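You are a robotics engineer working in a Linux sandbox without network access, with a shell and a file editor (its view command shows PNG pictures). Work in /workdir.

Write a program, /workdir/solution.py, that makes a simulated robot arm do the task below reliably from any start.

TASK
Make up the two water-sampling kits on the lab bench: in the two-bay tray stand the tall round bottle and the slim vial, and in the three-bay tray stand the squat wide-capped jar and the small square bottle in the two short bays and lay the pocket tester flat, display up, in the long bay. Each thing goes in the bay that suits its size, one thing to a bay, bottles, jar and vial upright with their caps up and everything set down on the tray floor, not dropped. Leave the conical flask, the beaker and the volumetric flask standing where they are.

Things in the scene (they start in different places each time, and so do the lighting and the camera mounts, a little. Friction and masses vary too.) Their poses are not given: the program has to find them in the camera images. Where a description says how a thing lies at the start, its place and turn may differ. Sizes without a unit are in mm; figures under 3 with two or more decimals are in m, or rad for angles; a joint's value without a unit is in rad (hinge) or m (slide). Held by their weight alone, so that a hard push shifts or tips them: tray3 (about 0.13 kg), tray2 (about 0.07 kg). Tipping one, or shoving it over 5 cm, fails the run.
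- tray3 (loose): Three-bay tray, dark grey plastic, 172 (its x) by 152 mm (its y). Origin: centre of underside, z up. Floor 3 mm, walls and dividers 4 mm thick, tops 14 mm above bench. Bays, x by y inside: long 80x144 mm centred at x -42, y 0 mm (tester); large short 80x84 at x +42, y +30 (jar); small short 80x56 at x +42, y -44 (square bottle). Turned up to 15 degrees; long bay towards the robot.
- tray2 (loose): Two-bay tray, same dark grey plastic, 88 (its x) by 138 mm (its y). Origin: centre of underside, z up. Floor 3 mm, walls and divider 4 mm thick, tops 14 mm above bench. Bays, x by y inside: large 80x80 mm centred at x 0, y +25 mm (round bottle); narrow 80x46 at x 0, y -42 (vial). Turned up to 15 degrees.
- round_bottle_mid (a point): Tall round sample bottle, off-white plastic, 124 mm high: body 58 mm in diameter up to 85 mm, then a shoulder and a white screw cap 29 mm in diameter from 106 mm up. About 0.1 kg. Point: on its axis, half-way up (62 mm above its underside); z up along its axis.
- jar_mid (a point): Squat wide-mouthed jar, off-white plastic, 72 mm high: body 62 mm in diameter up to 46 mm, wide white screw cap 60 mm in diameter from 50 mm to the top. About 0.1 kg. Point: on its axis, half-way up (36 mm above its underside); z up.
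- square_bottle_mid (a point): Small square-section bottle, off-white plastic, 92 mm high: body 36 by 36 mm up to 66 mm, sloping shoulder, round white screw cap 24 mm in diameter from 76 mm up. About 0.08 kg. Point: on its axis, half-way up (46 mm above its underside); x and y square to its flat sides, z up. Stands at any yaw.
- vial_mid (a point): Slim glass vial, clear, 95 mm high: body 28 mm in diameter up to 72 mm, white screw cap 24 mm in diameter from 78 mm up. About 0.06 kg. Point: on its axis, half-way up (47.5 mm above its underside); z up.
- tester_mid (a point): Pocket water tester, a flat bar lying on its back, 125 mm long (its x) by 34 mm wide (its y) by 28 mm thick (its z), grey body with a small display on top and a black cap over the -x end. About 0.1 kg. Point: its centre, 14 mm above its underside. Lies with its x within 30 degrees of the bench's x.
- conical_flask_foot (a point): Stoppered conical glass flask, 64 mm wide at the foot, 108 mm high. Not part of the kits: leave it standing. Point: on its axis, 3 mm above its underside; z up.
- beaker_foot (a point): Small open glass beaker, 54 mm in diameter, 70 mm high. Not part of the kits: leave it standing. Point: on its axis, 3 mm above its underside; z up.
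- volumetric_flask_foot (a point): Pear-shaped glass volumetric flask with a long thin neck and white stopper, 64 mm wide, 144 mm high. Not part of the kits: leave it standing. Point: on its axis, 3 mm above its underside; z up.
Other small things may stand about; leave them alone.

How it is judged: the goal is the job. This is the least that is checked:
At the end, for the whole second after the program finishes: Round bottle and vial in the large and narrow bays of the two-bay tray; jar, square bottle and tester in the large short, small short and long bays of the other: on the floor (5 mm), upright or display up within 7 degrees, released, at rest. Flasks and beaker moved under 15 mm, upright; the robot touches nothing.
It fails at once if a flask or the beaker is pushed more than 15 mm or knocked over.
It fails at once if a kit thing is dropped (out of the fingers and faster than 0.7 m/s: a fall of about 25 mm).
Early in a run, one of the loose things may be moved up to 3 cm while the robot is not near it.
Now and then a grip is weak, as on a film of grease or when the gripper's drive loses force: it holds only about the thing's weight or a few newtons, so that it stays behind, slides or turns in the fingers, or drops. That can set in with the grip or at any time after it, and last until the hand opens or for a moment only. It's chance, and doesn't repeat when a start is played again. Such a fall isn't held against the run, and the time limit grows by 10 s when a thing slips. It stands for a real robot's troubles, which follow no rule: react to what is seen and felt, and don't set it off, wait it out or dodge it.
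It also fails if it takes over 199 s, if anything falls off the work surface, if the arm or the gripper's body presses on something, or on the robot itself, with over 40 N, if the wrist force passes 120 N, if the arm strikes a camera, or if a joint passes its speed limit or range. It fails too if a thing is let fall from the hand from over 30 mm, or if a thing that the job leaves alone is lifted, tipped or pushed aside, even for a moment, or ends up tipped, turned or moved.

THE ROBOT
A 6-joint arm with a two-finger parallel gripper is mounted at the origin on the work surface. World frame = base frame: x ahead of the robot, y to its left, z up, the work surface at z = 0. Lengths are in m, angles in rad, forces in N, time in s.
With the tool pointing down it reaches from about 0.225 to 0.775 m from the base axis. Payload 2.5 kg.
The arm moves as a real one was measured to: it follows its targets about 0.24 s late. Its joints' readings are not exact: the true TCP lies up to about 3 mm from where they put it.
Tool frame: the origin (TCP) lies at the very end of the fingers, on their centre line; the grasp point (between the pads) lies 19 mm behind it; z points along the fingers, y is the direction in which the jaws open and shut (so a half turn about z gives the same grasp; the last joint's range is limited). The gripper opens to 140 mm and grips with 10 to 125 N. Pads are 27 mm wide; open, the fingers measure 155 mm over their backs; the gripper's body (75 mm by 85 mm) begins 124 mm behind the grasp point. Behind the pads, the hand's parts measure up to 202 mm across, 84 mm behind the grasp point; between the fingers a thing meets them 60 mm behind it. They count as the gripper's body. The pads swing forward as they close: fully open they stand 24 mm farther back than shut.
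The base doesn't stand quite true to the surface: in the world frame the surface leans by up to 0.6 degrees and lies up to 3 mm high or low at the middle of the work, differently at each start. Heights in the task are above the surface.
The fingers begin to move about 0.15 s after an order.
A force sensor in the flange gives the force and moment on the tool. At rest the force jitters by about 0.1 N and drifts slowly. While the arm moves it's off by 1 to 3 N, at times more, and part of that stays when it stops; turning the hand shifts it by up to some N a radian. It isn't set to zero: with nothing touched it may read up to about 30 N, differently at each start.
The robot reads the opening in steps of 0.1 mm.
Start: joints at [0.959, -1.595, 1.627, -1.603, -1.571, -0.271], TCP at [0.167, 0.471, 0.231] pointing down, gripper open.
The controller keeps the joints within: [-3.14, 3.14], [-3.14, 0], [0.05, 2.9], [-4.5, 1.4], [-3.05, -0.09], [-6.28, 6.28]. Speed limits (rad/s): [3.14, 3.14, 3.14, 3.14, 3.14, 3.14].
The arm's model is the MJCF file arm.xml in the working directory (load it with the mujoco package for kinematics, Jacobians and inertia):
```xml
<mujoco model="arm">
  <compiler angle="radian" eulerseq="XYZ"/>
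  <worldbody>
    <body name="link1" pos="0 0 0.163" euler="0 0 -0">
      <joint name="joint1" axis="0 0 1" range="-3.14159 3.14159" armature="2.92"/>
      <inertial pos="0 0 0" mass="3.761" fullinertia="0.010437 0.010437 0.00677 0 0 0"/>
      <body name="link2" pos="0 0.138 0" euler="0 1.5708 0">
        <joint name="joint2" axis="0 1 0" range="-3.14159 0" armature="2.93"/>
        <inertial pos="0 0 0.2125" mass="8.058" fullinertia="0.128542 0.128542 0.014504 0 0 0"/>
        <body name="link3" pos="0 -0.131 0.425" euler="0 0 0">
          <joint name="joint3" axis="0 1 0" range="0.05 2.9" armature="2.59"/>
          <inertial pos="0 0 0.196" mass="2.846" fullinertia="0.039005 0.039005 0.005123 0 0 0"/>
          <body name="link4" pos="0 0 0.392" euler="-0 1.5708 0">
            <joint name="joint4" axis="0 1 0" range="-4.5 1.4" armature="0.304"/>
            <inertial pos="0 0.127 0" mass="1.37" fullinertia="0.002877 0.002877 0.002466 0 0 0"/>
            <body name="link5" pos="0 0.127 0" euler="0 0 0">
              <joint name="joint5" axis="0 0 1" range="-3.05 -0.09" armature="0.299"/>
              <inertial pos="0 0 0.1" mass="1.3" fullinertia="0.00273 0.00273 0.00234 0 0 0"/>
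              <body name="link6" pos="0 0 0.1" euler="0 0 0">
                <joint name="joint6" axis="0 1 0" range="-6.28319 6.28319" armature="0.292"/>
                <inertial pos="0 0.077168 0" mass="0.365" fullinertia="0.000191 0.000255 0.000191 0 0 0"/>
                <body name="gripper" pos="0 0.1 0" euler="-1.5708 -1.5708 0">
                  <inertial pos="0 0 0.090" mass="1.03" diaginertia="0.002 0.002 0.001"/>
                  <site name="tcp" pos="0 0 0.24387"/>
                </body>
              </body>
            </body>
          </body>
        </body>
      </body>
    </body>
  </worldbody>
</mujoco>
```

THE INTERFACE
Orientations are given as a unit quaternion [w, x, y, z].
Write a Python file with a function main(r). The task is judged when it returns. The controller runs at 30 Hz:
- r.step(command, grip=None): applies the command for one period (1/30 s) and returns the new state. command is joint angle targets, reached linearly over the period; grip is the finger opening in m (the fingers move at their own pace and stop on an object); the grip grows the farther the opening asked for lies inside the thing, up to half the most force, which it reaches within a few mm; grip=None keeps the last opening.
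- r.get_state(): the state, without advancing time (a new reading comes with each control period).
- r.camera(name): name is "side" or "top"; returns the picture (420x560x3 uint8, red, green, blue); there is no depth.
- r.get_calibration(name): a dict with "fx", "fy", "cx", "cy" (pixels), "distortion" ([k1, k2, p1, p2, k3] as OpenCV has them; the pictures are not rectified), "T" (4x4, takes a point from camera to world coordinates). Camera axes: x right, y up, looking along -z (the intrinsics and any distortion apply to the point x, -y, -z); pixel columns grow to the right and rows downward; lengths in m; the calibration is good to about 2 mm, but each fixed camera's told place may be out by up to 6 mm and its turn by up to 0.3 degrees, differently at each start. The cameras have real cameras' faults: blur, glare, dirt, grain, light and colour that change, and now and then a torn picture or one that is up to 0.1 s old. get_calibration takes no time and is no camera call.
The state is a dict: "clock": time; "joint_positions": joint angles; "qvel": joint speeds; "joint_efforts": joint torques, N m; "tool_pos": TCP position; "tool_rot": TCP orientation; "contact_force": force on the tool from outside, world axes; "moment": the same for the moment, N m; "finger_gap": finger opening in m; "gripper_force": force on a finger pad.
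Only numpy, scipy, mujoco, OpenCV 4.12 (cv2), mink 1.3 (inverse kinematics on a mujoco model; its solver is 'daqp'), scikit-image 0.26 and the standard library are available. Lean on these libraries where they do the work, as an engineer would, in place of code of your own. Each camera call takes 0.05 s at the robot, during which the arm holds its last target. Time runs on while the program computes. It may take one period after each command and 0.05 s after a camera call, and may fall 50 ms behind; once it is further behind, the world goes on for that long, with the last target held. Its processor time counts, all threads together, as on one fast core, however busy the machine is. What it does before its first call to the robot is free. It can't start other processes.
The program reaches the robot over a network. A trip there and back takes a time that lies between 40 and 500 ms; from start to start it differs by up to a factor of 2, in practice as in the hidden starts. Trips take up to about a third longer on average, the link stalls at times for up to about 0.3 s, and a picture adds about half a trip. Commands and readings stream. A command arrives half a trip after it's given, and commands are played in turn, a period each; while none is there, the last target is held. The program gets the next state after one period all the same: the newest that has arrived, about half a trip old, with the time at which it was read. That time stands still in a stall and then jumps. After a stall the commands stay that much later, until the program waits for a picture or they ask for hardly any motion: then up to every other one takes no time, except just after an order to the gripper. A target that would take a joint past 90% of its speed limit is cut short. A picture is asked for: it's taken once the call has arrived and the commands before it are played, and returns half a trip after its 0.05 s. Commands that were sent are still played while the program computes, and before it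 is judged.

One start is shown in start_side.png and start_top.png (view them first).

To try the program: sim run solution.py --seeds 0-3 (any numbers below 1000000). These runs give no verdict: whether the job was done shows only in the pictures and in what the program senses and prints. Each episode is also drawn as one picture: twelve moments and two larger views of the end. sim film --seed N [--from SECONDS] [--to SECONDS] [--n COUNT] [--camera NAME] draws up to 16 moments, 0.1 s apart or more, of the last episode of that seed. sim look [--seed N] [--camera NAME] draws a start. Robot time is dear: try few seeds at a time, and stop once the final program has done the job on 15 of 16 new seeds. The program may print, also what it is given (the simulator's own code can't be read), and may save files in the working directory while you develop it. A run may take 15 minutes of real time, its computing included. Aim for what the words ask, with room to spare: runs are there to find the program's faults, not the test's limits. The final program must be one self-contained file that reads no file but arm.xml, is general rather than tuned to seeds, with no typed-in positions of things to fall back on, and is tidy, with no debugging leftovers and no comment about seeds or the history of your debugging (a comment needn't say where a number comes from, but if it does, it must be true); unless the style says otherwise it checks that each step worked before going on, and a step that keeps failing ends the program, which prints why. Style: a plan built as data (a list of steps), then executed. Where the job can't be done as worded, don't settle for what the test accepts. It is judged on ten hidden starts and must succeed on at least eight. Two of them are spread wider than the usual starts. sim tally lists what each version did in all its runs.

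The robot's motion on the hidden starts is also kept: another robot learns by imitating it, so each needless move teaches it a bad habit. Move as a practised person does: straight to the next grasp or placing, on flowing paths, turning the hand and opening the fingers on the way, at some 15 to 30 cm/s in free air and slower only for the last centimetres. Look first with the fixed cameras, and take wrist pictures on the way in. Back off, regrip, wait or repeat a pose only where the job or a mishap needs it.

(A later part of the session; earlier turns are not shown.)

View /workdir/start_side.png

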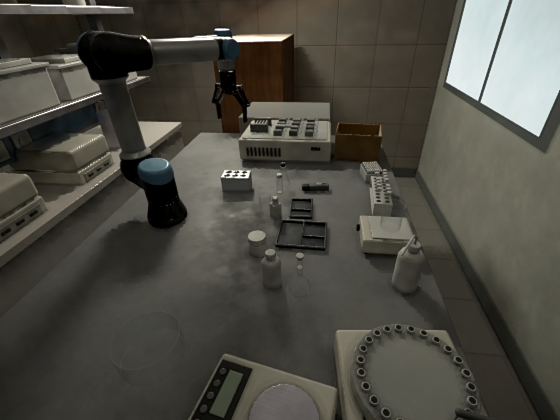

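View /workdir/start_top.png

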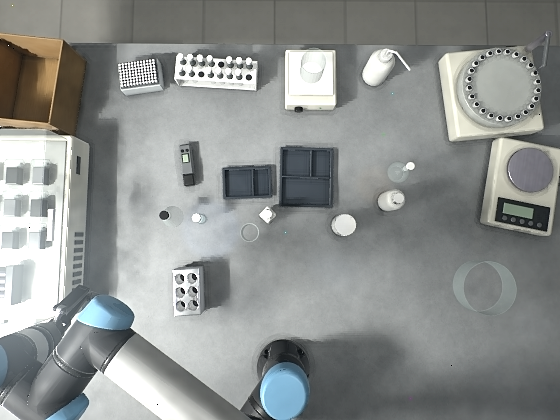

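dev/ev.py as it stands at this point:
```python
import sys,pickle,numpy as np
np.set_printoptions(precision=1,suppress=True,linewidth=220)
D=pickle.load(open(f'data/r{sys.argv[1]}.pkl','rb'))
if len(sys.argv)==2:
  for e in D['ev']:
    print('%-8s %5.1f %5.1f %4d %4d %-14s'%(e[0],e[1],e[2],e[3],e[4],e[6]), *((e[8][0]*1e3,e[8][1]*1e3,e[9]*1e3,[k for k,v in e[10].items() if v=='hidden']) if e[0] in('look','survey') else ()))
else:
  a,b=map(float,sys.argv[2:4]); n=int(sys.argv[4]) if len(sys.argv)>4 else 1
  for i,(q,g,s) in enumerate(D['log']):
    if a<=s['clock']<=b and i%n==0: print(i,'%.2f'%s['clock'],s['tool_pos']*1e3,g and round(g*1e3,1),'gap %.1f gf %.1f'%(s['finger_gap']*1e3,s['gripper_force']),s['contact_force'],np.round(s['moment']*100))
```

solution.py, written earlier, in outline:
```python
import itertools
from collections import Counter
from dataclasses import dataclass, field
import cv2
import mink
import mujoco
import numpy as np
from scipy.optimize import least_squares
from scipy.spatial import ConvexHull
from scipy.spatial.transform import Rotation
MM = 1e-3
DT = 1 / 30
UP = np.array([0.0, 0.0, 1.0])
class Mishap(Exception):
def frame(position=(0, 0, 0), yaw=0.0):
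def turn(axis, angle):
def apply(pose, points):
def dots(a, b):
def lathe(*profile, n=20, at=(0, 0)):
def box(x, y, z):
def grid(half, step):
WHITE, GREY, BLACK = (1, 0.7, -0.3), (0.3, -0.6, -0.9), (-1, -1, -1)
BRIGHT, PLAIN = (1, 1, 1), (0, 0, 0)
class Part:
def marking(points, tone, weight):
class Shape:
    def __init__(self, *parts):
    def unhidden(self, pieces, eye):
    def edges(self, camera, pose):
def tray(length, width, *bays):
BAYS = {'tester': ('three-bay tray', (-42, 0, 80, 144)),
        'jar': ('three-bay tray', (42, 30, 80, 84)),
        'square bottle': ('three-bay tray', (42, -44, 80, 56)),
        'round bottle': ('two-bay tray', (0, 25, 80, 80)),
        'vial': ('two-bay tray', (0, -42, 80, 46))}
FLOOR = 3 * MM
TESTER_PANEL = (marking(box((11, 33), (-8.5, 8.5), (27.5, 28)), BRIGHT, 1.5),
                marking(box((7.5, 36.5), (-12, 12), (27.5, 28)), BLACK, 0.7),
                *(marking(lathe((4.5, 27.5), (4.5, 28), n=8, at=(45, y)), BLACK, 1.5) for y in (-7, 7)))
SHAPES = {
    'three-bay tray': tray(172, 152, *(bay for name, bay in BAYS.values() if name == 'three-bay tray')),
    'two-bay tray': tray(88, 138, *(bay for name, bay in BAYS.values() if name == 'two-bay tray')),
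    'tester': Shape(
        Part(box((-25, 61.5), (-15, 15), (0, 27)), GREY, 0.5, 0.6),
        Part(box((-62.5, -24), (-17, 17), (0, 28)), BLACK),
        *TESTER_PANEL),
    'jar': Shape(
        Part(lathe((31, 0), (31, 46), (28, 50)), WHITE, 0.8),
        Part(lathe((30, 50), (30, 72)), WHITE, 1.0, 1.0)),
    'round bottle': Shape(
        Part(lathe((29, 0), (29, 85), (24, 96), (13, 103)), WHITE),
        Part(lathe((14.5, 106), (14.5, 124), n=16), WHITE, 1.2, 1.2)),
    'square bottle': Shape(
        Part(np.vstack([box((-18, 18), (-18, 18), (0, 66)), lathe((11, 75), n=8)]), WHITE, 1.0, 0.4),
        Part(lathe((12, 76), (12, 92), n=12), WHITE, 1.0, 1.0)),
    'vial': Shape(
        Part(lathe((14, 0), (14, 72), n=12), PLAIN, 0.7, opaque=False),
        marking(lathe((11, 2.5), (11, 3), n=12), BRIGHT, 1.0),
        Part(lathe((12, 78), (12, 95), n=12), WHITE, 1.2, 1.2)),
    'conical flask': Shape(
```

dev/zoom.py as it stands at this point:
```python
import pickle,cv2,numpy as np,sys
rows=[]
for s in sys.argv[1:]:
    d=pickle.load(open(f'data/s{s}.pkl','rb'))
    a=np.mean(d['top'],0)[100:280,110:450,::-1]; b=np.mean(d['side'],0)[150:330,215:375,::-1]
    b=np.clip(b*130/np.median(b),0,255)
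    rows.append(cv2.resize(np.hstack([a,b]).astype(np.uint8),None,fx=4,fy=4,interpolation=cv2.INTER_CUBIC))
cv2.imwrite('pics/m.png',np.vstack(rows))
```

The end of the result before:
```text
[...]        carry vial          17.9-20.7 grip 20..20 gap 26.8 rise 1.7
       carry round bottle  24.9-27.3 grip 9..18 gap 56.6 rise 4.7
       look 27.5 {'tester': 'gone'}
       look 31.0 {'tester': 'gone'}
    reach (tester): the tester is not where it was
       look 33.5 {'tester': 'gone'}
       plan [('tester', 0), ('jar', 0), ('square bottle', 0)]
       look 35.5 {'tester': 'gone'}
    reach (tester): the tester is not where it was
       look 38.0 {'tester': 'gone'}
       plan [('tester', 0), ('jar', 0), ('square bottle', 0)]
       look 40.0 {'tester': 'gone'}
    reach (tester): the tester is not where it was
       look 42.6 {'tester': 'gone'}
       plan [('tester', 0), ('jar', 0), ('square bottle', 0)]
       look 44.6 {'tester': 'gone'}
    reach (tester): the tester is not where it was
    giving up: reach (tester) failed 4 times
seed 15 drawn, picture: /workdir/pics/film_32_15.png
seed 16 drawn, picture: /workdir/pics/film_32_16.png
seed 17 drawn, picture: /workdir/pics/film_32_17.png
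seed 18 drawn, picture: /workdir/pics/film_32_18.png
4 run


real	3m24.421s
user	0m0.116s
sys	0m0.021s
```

```bash
cd /workdir; python dev/ev.py 18 8.5 14 3; echo; python dev/ev.py 18 24.8 27.6 2; echo; python dev/ev.py 17 24 27.6 2; echo; python dev/ev.py 10 24.3 25.6;echo; python dev/ev.py 10 42.1 43.2; echo; python dev/ev.py 15 19.2 20.2; python dev/ev.py 15 10.8 13.9 4
```

```bash
cd /workdir; cat > dev/shots.py <<'E'
import sys,pickle,numpy as np,cv2
sys.path.insert(0,'.')
from solution import *
# usage: seed:time:thing ...
rows=[]
for a in sys.argv[1:]:
    s,t,name=a.split(':'); D=pickle.load(open(f'data/r{s}.pkl','rb'))
    e=min([e for e in D['ev'] if e[0] in('look','survey')],key=lambda e:abs(e[1]-float(t))); name=[n for n in SHAPES if n.startswith(name)][0]
    out=[]
    for i,n in enumerate(('top','side')):
        c=Camera(n,i,D['cal'][n]); c.correct(e[8][i]); im=[x[1] for x in D['shots'][:e[5]] if x[0]==n][-1]
        u=c.project(apply(e[7][name],SHAPES[name].middle)).astype(int); H=45
        p=cv2.getRectSubPix(im,(2*H+1,2*H+1),tuple(map(float,u))); p=cv2.resize(p,None,fx=5,fy=5,interpolation=cv2.INTER_CUBIC)
        p=np.clip(p*(230/np.percentile(p,98)),0,255).astype(np.uint8)
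        for m,P in e[7].items():
            for x in SHAPES[m].edges(c,P)[0]: cv2.circle(p,tuple(np.round((x-u+H)*5+2).astype(int)),1 if m==name else 0,(255,0,0) if m==name else (0,200,0),-1)
        cv2.putText(p,f'{s} {e[1]:.1f} {name} {e[10].get(name)}',(3,15),0,.55,(255,0,255),2); out.append(p)
    rows.append(np.hstack(out))
if len(rows)%2: rows.append(rows[-1]*0)
cv2.imwrite('pics/m.png',np.vstack([np.hstack(rows[i:i+2]) for i in range(0,len(rows),2)])[...,::-1])
E
python dev/shots.py 18:14.5:tester 18:31:tester 10:52:tester 11:46.5:square 15:38:tester 17:45:tester 12:25:round 17:31:square
```

View /workdir/pics/m.png

```text
102 8.90 [500.3 455.9  11.2] None gap 32.9 gf 24.2 [-1.9 -5.1  2.7] [ 0.  1. 17.]
105 8.99 [500.3 455.9  11.2] None gap 32.9 gf 24.2 [-1.7 -5.2  2.7] [ 1.  0. 17.]
108 9.09 [500.3 455.9  11.2] None gap 32.9 gf 24.1 [-1.8 -4.8  2.5] [ 1. -1. 17.]
111 9.20 [500.1 455.8  11.4] None gap 32.9 gf 24.1 [-1.8 -5.5 -0.5] [ 2.  5. 15.]
114 9.30 [499.9 455.7  14.9] None gap 32.9 gf 24.1 [-1.2 -4.6 -1. ] [ 1.  2. 16.]
117 9.40 [499.9 455.7  24.5] None gap 32.9 gf 24.1 [-2.8 -5.  -2.7] [-1.  1. 18.]
120 9.50 [500.1 455.5  40.8] None gap 32.9 gf 24.1 [-1.9 -4.3 -1.7] [ 4.  3. 16.]
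123 9.59 [500.6 453.4  59.7] None gap 32.9 gf 24.1 [-2.5 -4.1  0.2] [13.  4. 17.]
126 9.70 [502.2 443.9  83.3] None gap 32.9 gf 24.1 [-1.3 -4.5 -1.2] [19.  5. 16.]
129 9.79 [504.9 428.3 103.5] None gap 32.9 gf 24.1 [-2.7 -1.5 -1. ] [ 9.  1. 17.]
132 9.89 [508.7 405.8 124.4] None gap 32.9 gf 24.1 [-2.6 -3.3  2.2] [ 4.  3. 17.]
135 9.99 [513.  380.5 142. ] None gap 32.9 gf 24.1 [-1.4 -4.2 -0. ] [ 2.  2. 16.]
138 10.10 [517.8 352.1 154.4] None gap 32.9 gf 24.1 [-2.1 -3.9  1.1] [ 0.  3. 16.]
141 10.19 [521.8 327.7 158.8] None gap 32.9 gf 24.1 [-2.2 -5.1  0.8] [ 0.  2. 19.]
144 10.29 [526.1 301.1 160. ] None gap 32.9 gf 24.1 [-3.3 -5.2 -1.5] [-0.  2. 18.]
147 10.39 [530.4 274.5 160.1] None gap 32.9 gf 24.1 [-4.4 -4.9  0.6] [-0.  3. 17.]
150 10.49 [534.8 247.8 160.1] None gap 32.9 gf 24.1 [-1.6 -4.8  0.1] [-0.  4. 18.]
153 10.59 [539.2 221.2 160.1] None gap 32.9 gf 24.1 [-2.2 -3.1 -0.2] [-1.  4. 19.]
156 10.70 [544.  192.4 160.1] None gap 32.9 gf 24.1 [-2.1 -5.4  0.1] [-1.  1. 18.]
159 10.79 [548. 168. 160.] None gap 32.9 gf 24.1 [-2.9 -5.6 -0.1] [-0.  4. 20.]
162 10.89 [552.4 141.3 160. ] None gap 32.9 gf 24.1 [-1.9 -5.7 -0.1] [-1.  4. 19.]
165 10.99 [556.8 114.7 160. ] None gap 32.9 gf 24.1 [-2.2 -5.1 -2.1] [-1.  4. 19.]
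168 11.10 [561.6  85.9 160. ] None gap 32.9 gf 24.1 [-1.4 -6.  -0.7] [-0.  3. 19.]
171 11.19 [565.6  61.5 160. ] None gap 32.9 gf 24.1 [-2.2 -6.7  0.4] [-2.  5. 19.]
174 11.30 [570.4  32.6 160. ] None gap 32.9 gf 24.1 [-3.  -5.5  1.3] [-1.  3. 19.]
177 11.39 [574.4   8.2 160. ] None gap 32.9 gf 24.1 [-4.6 -6.5  1. ] [-1.  3. 18.]
180 11.49 [578.8 -18.4 160. ] None gap 32.9 gf 24.1 [-2.8 -4.7  0.2] [-2.  1. 18.]
183 11.60 [583.7 -47.3 159.4] None gap 32.9 gf 24.1 [-2.4 -2.9  2.5] [-2.  4. 16.]
186 11.69 [587.8 -71.7 156.3] None gap 32.9 gf 24.1 [-3.1 -4.5  0.4] [-2.  2. 18.]
189 11.79 [592.2 -98.4 148.6] None gap 32.9 gf 24.1 [-3.1 -4.6  0.5] [-2.  4. 16.]
192 11.90 [ 597.  -127.2  135.2] None gap 32.9 gf 24.1 [-4.5 -4.3 -1.2] [-3.  4. 16.]
195 11.99 [ 601.  -151.6  121.7] None gap 32.9 gf 24.0 [-2.2 -5.1  0.9] [-2.  5. 14.]
198 12.09 [ 605.2 -177.6  106.3] None gap 32.9 gf 24.0 [-3.2 -6.5 -0.4] [-12.   1.  15.]
201 12.19 [ 608.7 -199.4   90.9] None gap 32.9 gf 24.0 [-2.8 -7.  -0.5] [-19.  -0.  14.]
204 12.30 [ 610.9 -214.5   74. ] None gap 32.9 gf 24.0 [-4.4 -8.6 -0.5] [-20.   3.  13.]
207 12.39 [ 611.9 -220.1   59.9] None gap 32.9 gf 24.0 [-4.4 -6.5 -0.2] [-15.   3.  13.]
210 12.49 [ 612.1 -221.5   45.1] None gap 32.9 gf 24.0 [-3.8 -6.3 -0.5] [-5.  4. 14.]
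213 12.60 [ 612.1 -221.7   32.1] None gap 32.9 gf 24.0 [-4.4 -6.1 -1.2] [-2.  3. 13.]
216 12.70 [ 612.  -221.7   24.2] None gap 32.9 gf 24.0 [-3.9 -6.5 -0.6] [-4.  3. 15.]
219 12.79 [ 612.4 -221.9   21.1] None gap 32.9 gf 24.6 [-4.5 -8.1  5.2] [-1. 15. 18.]
222 12.89 [ 612.5 -222.    19.6] None gap 32.9 gf 24.7 [-3.9 -8.2  5.9] [-4. 10. 17.]
225 13.00 [ 612.6 -222.    18.6] None gap 32.9 gf 24.7 [-3.8 -8.1  6.3] [-8.  2. 15.]
228 13.09 [ 612.6 -222.    18.3] 62.0 gap 32.9 gf 24.8 [-3.9 -7.9  6.4] [-4. 11. 15.]
231 13.19 [ 612.6 -222.    18.2] None gap 32.9 gf 24.8 [-3.8 -8.1  6.6] [-4. 11. 16.]
234 13.29 [ 612.6 -222.    18.2] None gap 32.9 gf 24.8 [-4.1 -7.9  6.5] [-4. 13. 17.]
237 13.39 [ 612.6 -222.    18.3] None gap 33.8 gf 8.0 [-3.3 -7.5  3.6] [-8. -5. 14.]
240 13.49 [ 612.3 -221.7   17.8] None gap 57.3 gf 0.0 [-3.7 -6.7  1.4] [-4.  6. 14.]
243 13.59 [ 612.2 -221.7   17.7] None gap 62.0 gf 0.0 [-3.8 -6.7  1.4] [-3.  5. 15.]
246 13.69 [ 612.2 -221.7   17.7] None gap 62.0 gf 0.0 [-3.8 -6.8  1.5] [-4.  5. 14.]
249 13.79 [ 612.3 -221.7   17.8] None gap 62.0 gf 0.0 [-4.  -6.8  1.1] [-2.  5. 14.]
252 13.89 [ 612.1 -221.7   19.3] None gap 62.0 gf 0.0 [-3.9 -6.4  0.1] [-2.  3. 14.]
255 13.99 [ 612.  -221.6   25.6] None gap 62.0 gf 0.0 [-3.7 -6.6 -1. ] [-1.  1. 15.]

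496 24.89 [553.9 289.1  60.4] None gap 56.6 gf 17.8 [-3.6 -6.5  2.2] [ 0.  3. 15.]
498 24.96 [553.9 289.1  60.4] None gap 56.6 gf 17.8 [-3.8 -6.4  1.9] [-2.  3. 17.]
500 25.02 [553.9 289.1  60.4] None gap 56.9 gf 10.6 [-3.2 -6.3  1.4] [-1. -5. 16.]
502 25.10 [553.9 289.1  60.4] None gap 57.0 gf 9.6 [-3.2 -6.4  1.4] [ 0. -5. 16.]
504 25.16 [553.9 289.1  60.4] None gap 57.0 gf 9.5 [-2.9 -6.4  1.2] [ -2. -10.  16.]
506 25.23 [553.7 289.   60.7] None gap 57.0 gf 9.4 [-3.2 -6.4 -0.1] [-2. -1. 14.]
508 25.30 [553.6 289.   62.6] None gap 57.0 gf 9.0 [-3.  -5.9 -1.1] [-3. -2. 15.]
510 25.36 [553.5 289.   66.2] None gap 56.6 gf 15.2 [-3.7 -6.  -2.8] [-2.  1. 15.]
512 25.43 [553.4 289.   74.2] None gap 56.6 gf 16.8 [-3.9 -5.8 -3. ] [-1.  1. 15.]
514 25.49 [553.5 288.9  83.1] None gap 56.6 gf 16.8 [-2.9 -4.9 -2.2] [-0.  2. 12.]
516 25.56 [553.9 288.5  95.3] None gap 56.6 gf 16.8 [-4.1 -5.5 -2.1] [ 6.  5. 15.]
518 25.62 [555.  286.8 108.6] None gap 56.6 gf 16.8 [-3.9 -5.8 -0.6] [12.  9. 15.]
520 25.70 [557.8 281.6 122.6] None gap 56.6 gf 16.8 [-2.9 -4.2  0.7] [17. 12. 14.]
522 25.76 [561.3 274.9 131.8] None gap 56.6 gf 16.8 [-3.6 -3.5  0.7] [16.  8. 13.]
524 25.82 [566.7 264.5 139.6] None gap 56.6 gf 16.8 [-3.9 -5.4  1.5] [12. 13. 15.]
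526 25.89 [573.4 251.3 144.3] None gap 56.6 gf 16.8 [-3.8 -5.2 -0. ] [ 8.  7. 12.]
528 25.96 [581.  236.4 146.6] None gap 56.6 gf 16.8 [-3.2 -6.5 -2. ] [ 3.  2. 14.]
530 26.02 [589.  220.7 147.2] None gap 56.6 gf 16.8 [-4.9 -6.4 -0.2] [-0.  4. 13.]
532 26.09 [597.  204.8 147.4] None gap 56.6 gf 16.8 [-7.2 -7.  -1.1] [-2.  3. 12.]
534 26.17 [606.2 186.8 147.4] None gap 56.6 gf 16.8 [-5.  -6.2 -0.6] [-3.  3. 13.]
536 26.23 [613.3 172.8 147.3] None gap 56.6 gf 16.8 [-2.9 -4.8  0.5] [-2.  3. 13.]
538 26.29 [621.6 156.8 147.2] None gap 56.6 gf 16.8 [-5.1 -5.9  0.8] [-1.  2. 14.]
540 26.36 [629.8 140.8 146.5] None gap 56.6 gf 16.8 [-3.9 -6.8 -0. ] [-2.  1. 13.]
542 26.43 [637.9 124.9 144.5] None gap 56.6 gf 16.8 [-2.1 -7.1 -0.9] [-7. -2. 13.]
544 26.49 [645.5 110.1 140.7] None gap 56.6 gf 16.8 [-4.  -5.8 -0.9] [-13.  -4.  11.]
546 26.56 [651.9  97.4 134.7] None gap 56.6 gf 16.8 [-4.6 -8.4 -1.2] [-19.  -7.  12.]
548 26.62 [656.6  87.9 127. ] None gap 56.6 gf 16.8 [-5.  -8.5  0.8] [-22.  -5.  13.]
550 26.69 [659.7  81.8 118.2] None gap 56.6 gf 16.8 [-3.2 -8.5 -0.8] [-20.  -5.  14.]
552 26.76 [661.2  78.7 109. ] None gap 56.6 gf 16.8 [-2.9 -7.7  0.6] [-14.  -0.  14.]
554 26.83 [661.8  77.5  98.5] None gap 56.6 gf 16.8 [-3.  -6.4 -1. ] [-7.  1. 13.]
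556 26.90 [661.8  77.2  89.9] None gap 56.6 gf 16.8 [-2.9 -5.8 -0.5] [-4.  4. 14.]
558 26.96 [661.9  77.2  83.4] None gap 56.6 gf 16.8 [-3.2 -6.7 -0.9] [-4.  4. 14.]
560 27.02 [661.8  77.2  77.4] None gap 56.6 gf 16.8 [-4.5 -6.1 -0.3] [-3.  5. 14.]
562 27.10 [661.8  77.2  72.7] None gap 56.6 gf 16.8 [-4.1 -6.7 -1.2] [-3.  3. 14.]
564 27.17 [661.8  77.2  70.5] None gap 56.6 gf 16.8 [-3.6 -6.8 -0.8] [-2.  4. 14.]
566 27.23 [661.8  77.2  69.3] None gap 56.6 gf 16.8 [-3.6 -6.8 -1.4] [-2.  2. 14.]
568 27.29 [661.9  77.2  68.5] None gap 56.6 gf 17.5 [-6.3 -6.   7.2] [20. 72. 14.]
570 27.36 [662.2  77.2  68.4] 59.6 gap 56.6 gf 17.6 [-6.1 -6.6  9.3] [ 1. 61. 14.]
572 27.43 [662.6  77.2  68.2] 66.8 gap 56.6 gf 18.0 [-6.7 -6.3 15.2] [ 3. 92. 13.]
574 27.50 [662.8  77.2  68.1] 74.0 gap 56.6 gf 18.5 [-7.5 -6.7 20.6] [  7. 128.  12.]

458 24.16 [ 422.2 -338.9   36.8] None gap 35.1 gf 27.9 [ 9.   1.7 -0.2] [ 8. 49. 30.]
460 24.23 [ 422.2 -338.9   36.8] None gap 35.1 gf 27.9 [9.1 1.5 0.1] [ 9. 50. 29.]
462 24.30 [ 422.2 -338.9   36.8] None gap 35.1 gf 27.9 [ 9.2  1.6 -0.1] [ 8. 49. 30.]
464 24.37 [ 422.2 -338.9   36.8] None gap 35.1 gf 27.9 [ 9.4  1.4 -0.7] [ 3. 46. 30.]
466 24.43 [ 422.1 -338.7   37. ] None gap 35.1 gf 27.8 [ 9.1  1.2 -4. ] [ 2. 43. 29.]
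468 24.50 [ 422.  -338.6   38.2] None gap 35.1 gf 27.8 [ 9.4  1.1 -4.7] [ 3. 43. 30.]
470 24.57 [ 421.9 -338.5   41.7] None gap 35.1 gf 27.8 [ 9.7  1.5 -4.1] [ 4. 45. 29.]
472 24.62 [ 421.9 -338.5   47.1] None gap 35.1 gf 27.8 [ 8.8  1.  -4.4] [ 5. 46. 30.]
474 24.70 [ 421.9 -338.5   57.6] None gap 35.1 gf 27.8 [ 9.4  1.1 -5. ] [ 2. 44. 29.]
476 24.76 [ 422.1 -338.4   68.1] None gap 35.1 gf 27.8 [ 9.5  1.2 -4. ] [-1. 48. 30.]
478 24.83 [ 423.1 -336.9   83.5] None gap 35.1 gf 27.8 [ 9.3 -0.8 -3.5] [-7. 52. 30.]
480 24.90 [ 425.4 -333.2   98. ] None gap 35.1 gf 27.8 [ 9.8  0.6 -2.9] [-11.  53.  28.]
482 24.97 [ 429.5 -326.3  112.6] None gap 35.1 gf 27.8 [ 8.8 -1.6 -4. ] [-13.  52.  27.]
484 25.02 [ 434.6 -317.6  125.4] None gap 35.1 gf 27.8 [ 8.9 -0.5 -5.9] [-10.  52.  27.]
486 25.10 [ 443.  -303.3  141.8] None gap 35.1 gf 27.8 [ 9.7  1.7 -2.4] [-3. 49. 26.]
488 25.17 [ 451.5 -288.7  155.5] None gap 35.1 gf 26.9 [ 8.   0.7 -2.5] [ 1. 45. 26.]
490 25.23 [ 460.4 -273.4  167.3] None gap 35.7 gf 8.6 [ 9.4 -0.7 -2. ] [ 3. 43. 25.]
492 25.29 [ 468.2 -259.8  175.4] None gap 35.3 gf 16.9 [10.8 -0.8 -3.1] [ 8. 48. 24.]
494 25.37 [ 478.3 -242.2  182.3] None gap 34.9 gf 25.8 [ 8.1 -0.5 -2.3] [ 5. 44. 23.]
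496 25.43 [ 487.2 -226.6  185.4] None gap 34.9 gf 25.8 [ 7.9  1.2 -1.9] [ 4. 43. 22.]
498 25.49 [ 495.  -212.9  186.5] None gap 34.9 gf 25.8 [ 9.5  0.5 -2.6] [ 4. 42. 22.]
500 25.56 [ 503.9 -197.2  186.8] None gap 34.9 gf 25.8 [ 8.7 -0.1 -3.2] [ 3. 40. 21.]
502 25.63 [ 514.  -179.7  187. ] None gap 34.9 gf 25.8 [ 7.1  0.4 -2.5] [ 7. 45. 21.]
504 25.70 [ 523.  -164.1  187. ] None gap 34.9 gf 25.8 [ 8.2  1.7 -1.3] [ 2. 42. 21.]
506 25.76 [ 530.8 -150.4  187. ] None gap 34.9 gf 25.8 [ 7.2  0.9 -3.3] [ 3. 42. 19.]
508 25.82 [ 539.8 -134.8  187. ] None gap 34.9 gf 25.8 [ 7.   1.4 -4.8] [ 4. 42. 18.]
510 25.90 [ 550.  -117.3  186.5] None gap 34.9 gf 25.8 [ 7.6 -0.6 -3.6] [ 2. 42. 18.]
512 25.97 [ 559.  -101.7  185. ] None gap 34.9 gf 25.8 [ 7.9  0.6 -3.1] [ 1. 42. 19.]
514 26.03 [568.  -86.2 181.5] None gap 34.9 gf 25.8 [ 9.6  1.2 -2. ] [ 0. 43. 19.]
516 26.10 [577.1 -70.6 176. ] None gap 34.9 gf 25.8 [ 9.7 -0.9 -4.3] [ 1. 42. 17.]
518 26.17 [586.  -55.  168.4] None gap 34.9 gf 25.8 [ 8.1  2.1 -4.5] [ 2. 40. 16.]
520 26.23 [594.9 -39.5 159.3] None gap 34.9 gf 25.8 [ 9.6  1.  -2.8] [ 6. 37. 15.]
522 26.30 [603.2 -25.  149.4] None gap 34.9 gf 25.8 [ 9.   2.9 -2.5] [12. 36. 14.]
524 26.36 [609.4 -13.9 140.4] None gap 34.9 gf 25.8 [ 9.5  0.9 -3.8] [18. 34. 13.]
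526 26.43 [615.6  -2.9 128.8] None gap 34.9 gf 25.8 [ 8.   2.8 -2.9] [16. 30. 15.]
528 26.50 [619.1   3.3 118.5] None gap 34.9 gf 25.8 [ 7.7  3.5 -3.6] [16. 33. 13.]
530 26.57 [621.    6.6 108.2] None gap 34.9 gf 25.8 [ 8.8  2.3 -1.7] [ 9. 33. 15.]
532 26.63 [621.7   7.9  98. ] None gap 34.9 gf 25.8 [ 9.9  2.3 -2.9] [ 3. 39. 15.]
534 26.70 [622.    8.2  87.7] None gap 34.9 gf 25.8 [ 8.3  2.  -2.2] [-0. 39. 15.]
536 26.76 [622.    8.3  78.9] None gap 34.9 gf 25.8 [ 7.8  2.  -3. ] [ 1. 40. 14.]
538 26.83 [622.    8.4  68.3] None gap 34.9 gf 25.8 [ 7.1  2.3 -3. ] [-1. 41. 14.]
540 26.90 [621.9   8.4  60.5] None gap 34.9 gf 25.8 [ 7.8  2.7 -4. ] [-2. 42. 16.]
542 26.96 [621.8   8.3  55. ] None gap 34.9 gf 25.8 [ 8.5  1.4 -3.4] [-0. 40. 13.]
544 27.02 [621.8   8.3  50.6] None gap 34.9 gf 25.8 [ 8.3  1.4 -3.5] [-1. 39. 15.]
546 27.10 [621.8   8.3  47.8] None gap 34.9 gf 25.8 [ 8.2  0.9 -4. ] [-4. 42. 16.]
548 27.17 [621.9   8.3  46.5] None gap 34.9 gf 25.8 [ 8.8  1.2 -3.8] [-3. 42. 16.]
550 27.23 [622.1   8.3  46. ] None gap 34.9 gf 26.6 [6.1 1.2 5.9] [ 10. 119.  14.]
552 27.30 [622.4   8.2  45.9] 37.6 gap 34.9 gf 27.4 [ 3.9  1.8 14.1] [ 23. 208.  14.]
554 27.37 [622.7   8.1  45.8] 44.8 gap 34.9 gf 28.0 [ 2.4  2.2 20.9] [ 32. 280.  15.]
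556 27.43 [622.9   8.1  45.7] 52.0 gap 34.9 gf 28.6 [ 0.8  2.3 27. ] [ 41. 341.  15.]

490 24.45 [ 545.2 -103.9   59.1] None gap 56.6 gf 17.6 [ 2.7 11.2  8.3] [-46. -15.  29.]
491 24.48 [ 545.2 -103.9   59.2] None gap 56.6 gf 17.6 [ 2.1 11.   8.1] [-45. -16.  29.]
492 24.52 [ 545.2 -103.9   59.2] None gap 56.6 gf 17.6 [ 2.3 10.9  7.9] [-46. -15.  29.]
493 24.55 [ 545.2 -103.9   59.1] None gap 56.6 gf 17.6 [ 2.5 11.   7.9] [-46. -15.  28.]
494 24.58 [ 545.2 -103.9   59.2] None gap 56.8 gf 14.2 [ 2.3 11.3  7.3] [-44. -16.  29.]
495 24.62 [ 545.2 -103.9   59.1] None gap 56.9 gf 12.7 [ 2.3 10.9  7.7] [-47. -19.  29.]
496 24.65 [ 545.2 -103.9   59.1] None gap 56.9 gf 12.4 [ 2.4 11.1  7.7] [-47. -19.  29.]
497 24.68 [ 545.2 -103.9   59.1] None gap 56.9 gf 12.3 [ 2.3 11.   6.8] [-46. -17.  28.]
498 24.72 [ 545.1 -103.8   59.2] None gap 56.9 gf 12.2 [ 2.3 11.1  5.7] [-43.  -9.  28.]
499 24.75 [ 544.9 -103.8   59.5] None gap 56.9 gf 12.1 [ 2.5 11.   5.1] [-43.  -9.  29.]
500 24.78 [ 544.9 -103.8   60.3] None gap 56.9 gf 11.9 [ 2.2 11.2  5.4] [-44. -11.  28.]
501 24.82 [ 544.8 -103.8   61.5] None gap 56.9 gf 11.6 [ 2.4 11.   5.1] [-43.  -9.  29.]
502 24.85 [ 544.8 -103.7   63.5] None gap 56.9 gf 11.1 [ 2.4 10.9  4.8] [-41.  -8.  28.]
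503 24.88 [ 544.8 -103.7   66.3] None gap 56.9 gf 10.4 [ 2.6 11.   4.9] [-41.  -9.  28.]
504 24.92 [ 544.8 -103.7   69.8] None gap 56.9 gf 9.6 [ 2.5 11.2  4.8] [-41.  -8.  29.]
505 24.95 [ 544.8 -103.8   74. ] None gap 56.9 gf 8.6 [ 1.7 10.7  5.2] [-41.  -9.  29.]
506 24.98 [ 544.9 -103.8   78.9] None gap 56.8 gf 7.2 [ 2.5 11.6  5.2] [-41. -11.  29.]
507 25.02 [ 545.  -103.8   84.2] None gap 56.4 gf 5.7 [ 0.9 11.5  5.6] [-39.   4.  30.]
508 25.05 [ 545.3 -103.8   89.9] None gap 56.0 gf 0.0 [ 2.  11.2  6.4] [-39.  -2.  29.]
509 25.08 [ 546.  -103.8   95.7] None gap 56.0 gf 0.0 [ 1.8 11.3  5.4] [-40.   1.  29.]
510 25.12 [ 547.  -103.8  101.4] None gap 56.0 gf 0.0 [ 1.2 11.6  5.7] [-41.   4.  29.]
511 25.15 [ 548.8 -103.8  106.8] None gap 56.0 gf 0.0 [ 0.9 11.2  5.6] [-39.   7.  27.]
512 25.18 [ 551.3 -103.8  111.7] None gap 56.0 gf 0.0 [-0.6 10.7  5.6] [-40.   7.  28.]
513 25.22 [ 554.7 -103.8  115.9] None gap 56.0 gf 0.0 [-0.3 11.5  6.5] [-41.   9.  28.]
514 25.25 [ 559.  -103.7  119.4] None gap 56.0 gf 0.0 [-0.1 10.4  7.3] [-41.   9.  28.]
515 25.27 [ 562.8 -103.7  121.6] None gap 56.0 gf 0.1 [ 0.6 10.8  6.3] [-42.  17.  28.]
516 25.32 [ 569.8 -103.6  124.3] None gap 56.0 gf 0.0 [ 4.7 10.5  7.1] [-40. -43.  27.]
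517 25.34 [ 572.8 -103.5  125.2] None gap 56.0 gf 0.0 [ 4.1 10.9  6.2] [-43. -40.  26.]
518 25.38 [ 575.7 -103.4  125.9] None gap 56.0 gf 0.1 [ 3.  11.4  6.1] [-42. -21.  27.]
519 25.42 [ 576.8 -103.3  126.2] None gap 56.0 gf 0.1 [ 2.  11.2  6.6] [-41. -13.  27.]
520 25.45 [ 577.5 -103.2  126.3] 86.0 gap 56.0 gf 0.1 [ 1.9 11.2  6.5] [-39.  -9.  27.]
521 25.48 [ 577.9 -103.1  126.3] None gap 56.0 gf 0.1 [ 1.5 11.2  6.7] [-40.  -7.  27.]
522 25.52 [ 578.1 -103.1  126.4] None gap 56.0 gf 0.1 [ 1.7 11.3  6.7] [-40.  -6.  28.]
523 25.55 [ 578.3 -103.2  126.5] None gap 56.0 gf 0.1 [ 1.9 11.3  5.9] [-40.  -4.  27.]
524 25.58 [ 578.4 -103.1  126.5] None gap 56.0 gf 0.1 [ 1.8 11.5  6.2] [-41.  -4.  27.]

910 42.23 [471.1  99.7  29. ] None gap 61.8 gf 3.0 [ 2.2 11.2  6.9] [-42.  -7.  30.]
911 42.26 [471.1  99.6  29.1] None gap 61.8 gf 1.2 [ 2.1 11.   7. ] [-41.  -7.  30.]
912 42.29 [471.1  99.7  29. ] None gap 61.3 gf 0.9 [ 2.2 11.1  7. ] [-42.  -8.  30.]
913 42.33 [471.1  99.6  29.1] None gap 61.3 gf 1.1 [ 2.2 11.1  6.9] [-42.  -8.  30.]
914 42.36 [471.1  99.7  29. ] None gap 61.2 gf 1.6 [ 2.3 11.   7. ] [-42.  -6.  29.]
915 42.39 [471.   99.7  29. ] None gap 61.2 gf 2.3 [ 2.2 11.2  7. ] [-41.  -5.  29.]
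916 42.42 [471.1  99.7  29.1] None gap 61.2 gf 2.7 [ 2.3 11.   6.8] [-42.  -5.  28.]
917 42.46 [471.1  99.7  29.1] None gap 61.2 gf 2.9 [ 2.4 11.   6.7] [-41.  -8.  29.]
918 42.49 [471.   99.6  29.2] None gap 61.1 gf 3.0 [ 2.1 11.2  6.3] [-39.  -1.  29.]
919 42.52 [471.   99.7  29.6] None gap 61.1 gf 3.0 [ 1.9 11.3  6.4] [-41.  -4.  29.]
920 42.56 [470.9  99.7  30.4] None gap 61.1 gf 3.0 [ 2.  10.9  6. ] [-44.  -7.  29.]
921 42.59 [470.8  99.7  31.7] None gap 61.1 gf 3.0 [ 3.1 10.5  5. ] [-43. -12.  30.]
922 42.62 [470.8  99.7  33.7] None gap 61.1 gf 3.0 [ 2.5 11.3  4.6] [-43. -12.  29.]
923 42.66 [470.8  99.6  36.4] None gap 61.1 gf 3.0 [ 2.1 10.8  4.3] [-42. -13.  27.]
924 42.69 [470.8  99.7  39.9] None gap 61.0 gf 3.0 [ 1.8 11.1  4.3] [-41.  -9.  27.]
925 42.73 [470.8  99.7  44.1] None gap 60.6 gf 1.7 [ 1.9 11.2  5. ] [-39. -10.  27.]
926 42.76 [470.9  99.7  49. ] None gap 60.1 gf 0.5 [ 2.  11.4  5.4] [-39.  -2.  30.]
927 42.79 [471.   99.7  54.3] None gap 60.1 gf 0.5 [ 1.6 11.   5.9] [-38.   3.  29.]
928 42.83 [471.3  99.7  60. ] None gap 60.1 gf 0.3 [ 1.2 10.5  6.2] [-38.   5.  28.]
929 42.86 [471.9  99.7  65.7] None gap 59.9 gf 0.1 [ 2.1 11.4  6.4] [-39.   8.  29.]
930 42.89 [473.   99.7  71.4] None gap 59.9 gf 0.1 [ 0.9 11.1  5.7] [-39.  11.  28.]
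931 42.92 [474.8  99.7  76.7] None gap 59.9 gf 0.0 [ 0.3 11.9  6.8] [-40.   5.  27.]
932 42.96 [477.3  99.7  81.6] None gap 59.9 gf 0.0 [ 0.5 11.6  7.3] [-42.   7.  29.]
933 42.99 [480.7  99.7  85.7] None gap 59.9 gf 0.0 [ 0.1 11.9  7.7] [-42.   9.  29.]
934 43.02 [484.6  99.7  89.2] None gap 59.9 gf 0.0 [ 3.5 11.4  8.6] [-41. -35.  27.]
935 43.06 [487.4  99.7  91.4] None gap 59.9 gf 0.0 [ 2.9 11.4  7.8] [-42. -31.  28.]
936 43.08 [488.5  99.7  92.3] None gap 59.9 gf 0.0 [ 2.3 11.3  7.2] [-42. -22.  28.]
937 43.12 [489.5  99.7  93.1] None gap 59.9 gf 0.0 [ 1.6 11.3  6.5] [-40. -15.  28.]
938 43.16 [489.9  99.7  93.4] 90.0 gap 59.9 gf 0.0 [ 2.2 11.3  6.4] [-41. -13.  28.]
939 43.19 [490.1  99.7  93.6] None gap 59.9 gf 0.0 [ 2.  11.2  6.1] [-40. -10.  28.]

324 19.26 [ 397.  -376.7   43.3] None gap 27.4 gf 4.1 [-1.8 -1.   3.5] [17.  4.  6.]
325 19.29 [ 397.  -376.7   43.3] None gap 27.4 gf 4.1 [-1.9 -1.1  3.8] [16.  3.  6.]
326 19.32 [ 397.  -376.7   43.3] None gap 27.4 gf 4.1 [-1.8 -1.1  3.6] [17.  4.  5.]
327 19.36 [ 397.  -376.7   43.2] None gap 27.4 gf 4.1 [-1.9 -0.9  3.8] [16.  4.  6.]
328 19.39 [ 397.  -376.7   43.2] None gap 27.4 gf 4.1 [-1.9 -1.   3.6] [17.  3.  6.]
329 19.43 [ 397.  -376.7   43.3] None gap 27.4 gf 4.1 [-1.9 -1.   4. ] [17.  3.  6.]
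330 19.46 [ 397.  -376.7   43.3] None gap 27.4 gf 4.1 [-1.7 -1.   3.9] [16.  3.  5.]
331 19.49 [ 397.  -376.7   43.3] None gap 27.4 gf 4.1 [-1.6 -0.9  3.7] [16.  3.  6.]
332 19.52 [ 397.  -376.7   43.3] None gap 27.4 gf 4.0 [-1.6 -0.9  2.8] [15.  3.  5.]
333 19.56 [ 396.9 -376.6   43.4] None gap 27.4 gf 4.0 [-1.8 -1.1  2.9] [16. -0.  7.]
334 19.58 [ 396.9 -376.6   43.6] None gap 27.4 gf 4.0 [-2.  -0.9  2.5] [14. -2.  5.]
335 19.62 [ 396.9 -376.6   44.5] None gap 27.4 gf 3.9 [-1.6 -1.4  2.4] [13. -3.  6.]
336 19.66 [ 396.9 -376.5   45.8] None gap 27.4 gf 3.8 [-2.  -1.3  1.9] [12. -3.  4.]
337 19.69 [ 396.9 -376.5   47.8] None gap 27.4 gf 3.6 [-1.2 -1.   1.7] [11. -4.  5.]
338 19.73 [ 396.9 -376.4   50.5] None gap 27.4 gf 3.4 [-1.6 -1.   1.3] [12. -4.  7.]
339 19.76 [ 396.9 -376.4   54. ] None gap 27.4 gf 3.0 [-2.1 -1.3  1.7] [11. -2.  5.]
340 19.79 [ 396.9 -376.5   58.2] None gap 27.4 gf 2.5 [-2.8 -1.5  1.8] [10. -3.  6.]
341 19.82 [ 396.9 -376.5   63. ] None gap 27.3 gf 2.3 [-2.6 -1.4  2.9] [11. -2.  5.]
342 19.86 [ 397.  -376.5   68.4] None gap 26.3 gf 0.0 [-3.1 -0.2  2.1] [9. 0. 6.]
343 19.88 [ 397.1 -376.5   72.7] None gap 26.0 gf 0.0 [-3.7 -1.2  1.7] [9. 3. 5.]
344 19.93 [ 397.7 -376.3   80. ] None gap 26.0 gf 0.0 [-3.2 -1.9  3.3] [7. 6. 6.]
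345 19.96 [ 398.5 -375.8   85.9] None gap 26.0 gf 0.0 [-2.8 -0.5  4.1] [7. 8. 7.]
346 19.98 [ 399.5 -375.2   90.1] None gap 26.0 gf 0.0 [-2.7 -2.   3.9] [ 3. 13.  6.]
347 20.02 [ 402.  -373.7   96.5] None gap 26.0 gf 0.0 [-3.3 -2.6  4.2] [ 3. 11.  7.]
348 20.06 [ 404.7 -371.9  101.1] None gap 26.0 gf 0.0 [-3.2 -2.1  3.2] [ 0. 13.  6.]
349 20.09 [ 408.3 -369.5  104.8] None gap 26.0 gf 0.0 [-2.9 -1.7  4.1] [ 3. 12.  7.]
350 20.12 [ 412.6 -366.6  107.9] None gap 26.0 gf 0.0 [-2.8 -2.1  4.3] [ 6. 13.  5.]
351 20.16 [ 417.2 -363.5  110.2] None gap 26.0 gf 0.0 [0.7 0.2 4.5] [ 33. -34.   9.]
352 20.18 [ 419.8 -361.7  111.3] None gap 26.0 gf 0.0 [ 0.1 -0.5  4.2] [ 32. -29.   8.]
140 11.02 [438.9  14.1  57.3] None gap 56.6 gf 18.1 [-2.7 -0.7  7. ] [21. 31.  7.]
144 11.15 [438.9  14.1  57.3] None gap 56.6 gf 18.1 [-2.4 -0.7  6.8] [21. 28.  7.]
148 11.28 [438.6  14.2  58.4] None gap 56.6 gf 18.1 [-1.7 -0.9  1.9] [13. -1.  7.]
152 11.42 [438.5  14.2  67.8] None gap 56.6 gf 18.1 [-0.7 -1.5  0.4] [11. -1.  5.]
156 11.55 [438.9  13.9  88. ] None gap 56.6 gf 18.1 [-1.4  0.4  2.6] [16.  2.  6.]
160 11.68 [442.8   9.6 110.1] None gap 56.6 gf 18.1 [-2.4 -1.2  3.1] [25. 11.  7.]
164 11.82 [455.   -4.8 123.5] None gap 56.6 gf 18.1 [-2.  -0.4  3.2] [25. 12.  6.]
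168 11.95 [475.  -28.8 126.9] None gap 56.5 gf 15.8 [-3.5 -1.   2.8] [17.  6.  8.]
172 12.07 [496.1 -54.3 127.2] None gap 56.6 gf 13.9 [-3.2 -0.6  2.3] [13. -0.  6.]
176 12.22 [520.6 -83.7 127.2] None gap 56.5 gf 15.8 [-2.1 -2.5  3.6] [12. -1.  6.]
180 12.35 [ 543.6 -111.4  127.1] None gap 56.5 gf 15.8 [-3.2  0.2  2.2] [11. -2.  6.]
184 12.47 [ 565.1 -137.1  126.9] None gap 56.5 gf 15.8 [-0.8 -1.4  2.8] [ 8. -5.  5.]
188 12.62 [ 585.3 -161.7  122.4] None gap 56.5 gf 15.8 [-1.5 -2.1  2.1] [ -2. -15.   6.]
192 12.74 [ 595.  -173.4  111.5] None gap 56.5 gf 15.8 [ 0.4 -1.   3.1] [ -0. -12.   4.]
196 12.88 [ 597.8 -176.7   94.8] None gap 56.5 gf 15.8 [-0.9 -1.5  1.8] [12. -4.  6.]
200 13.02 [ 598.  -177.    78.3] None gap 56.5 gf 15.8 [-1.2 -1.5  2.4] [15.  0.  5.]
204 13.15 [ 597.9 -177.    68.8] None gap 56.5 gf 15.8 [-1.3 -0.9  2.6] [15.  0.  5.]
208 13.28 [ 598.  -177.    65.5] None gap 56.5 gf 15.8 [-1.3 -1.8  2.3] [14. -0.  5.]
212 13.42 [ 598.  -177.    63.9] None gap 56.5 gf 15.8 [-1.3 -1.3  2.5] [14. -1.  6.]
216 13.55 [ 598.1 -177.    62.6] None gap 56.5 gf 15.8 [-1.8 -1.4  2. ] [13. -1.  4.]
220 13.68 [ 598.1 -177.    61.3] None gap 56.5 gf 16.3 [-1.9 -1.5  8.2] [18. 26.  8.]
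224 13.82 [ 598.4 -177.2   61. ] 66.8 gap 56.5 gf 17.4 [-6.2  0.7 22.8] [116. 218.   4.]
```

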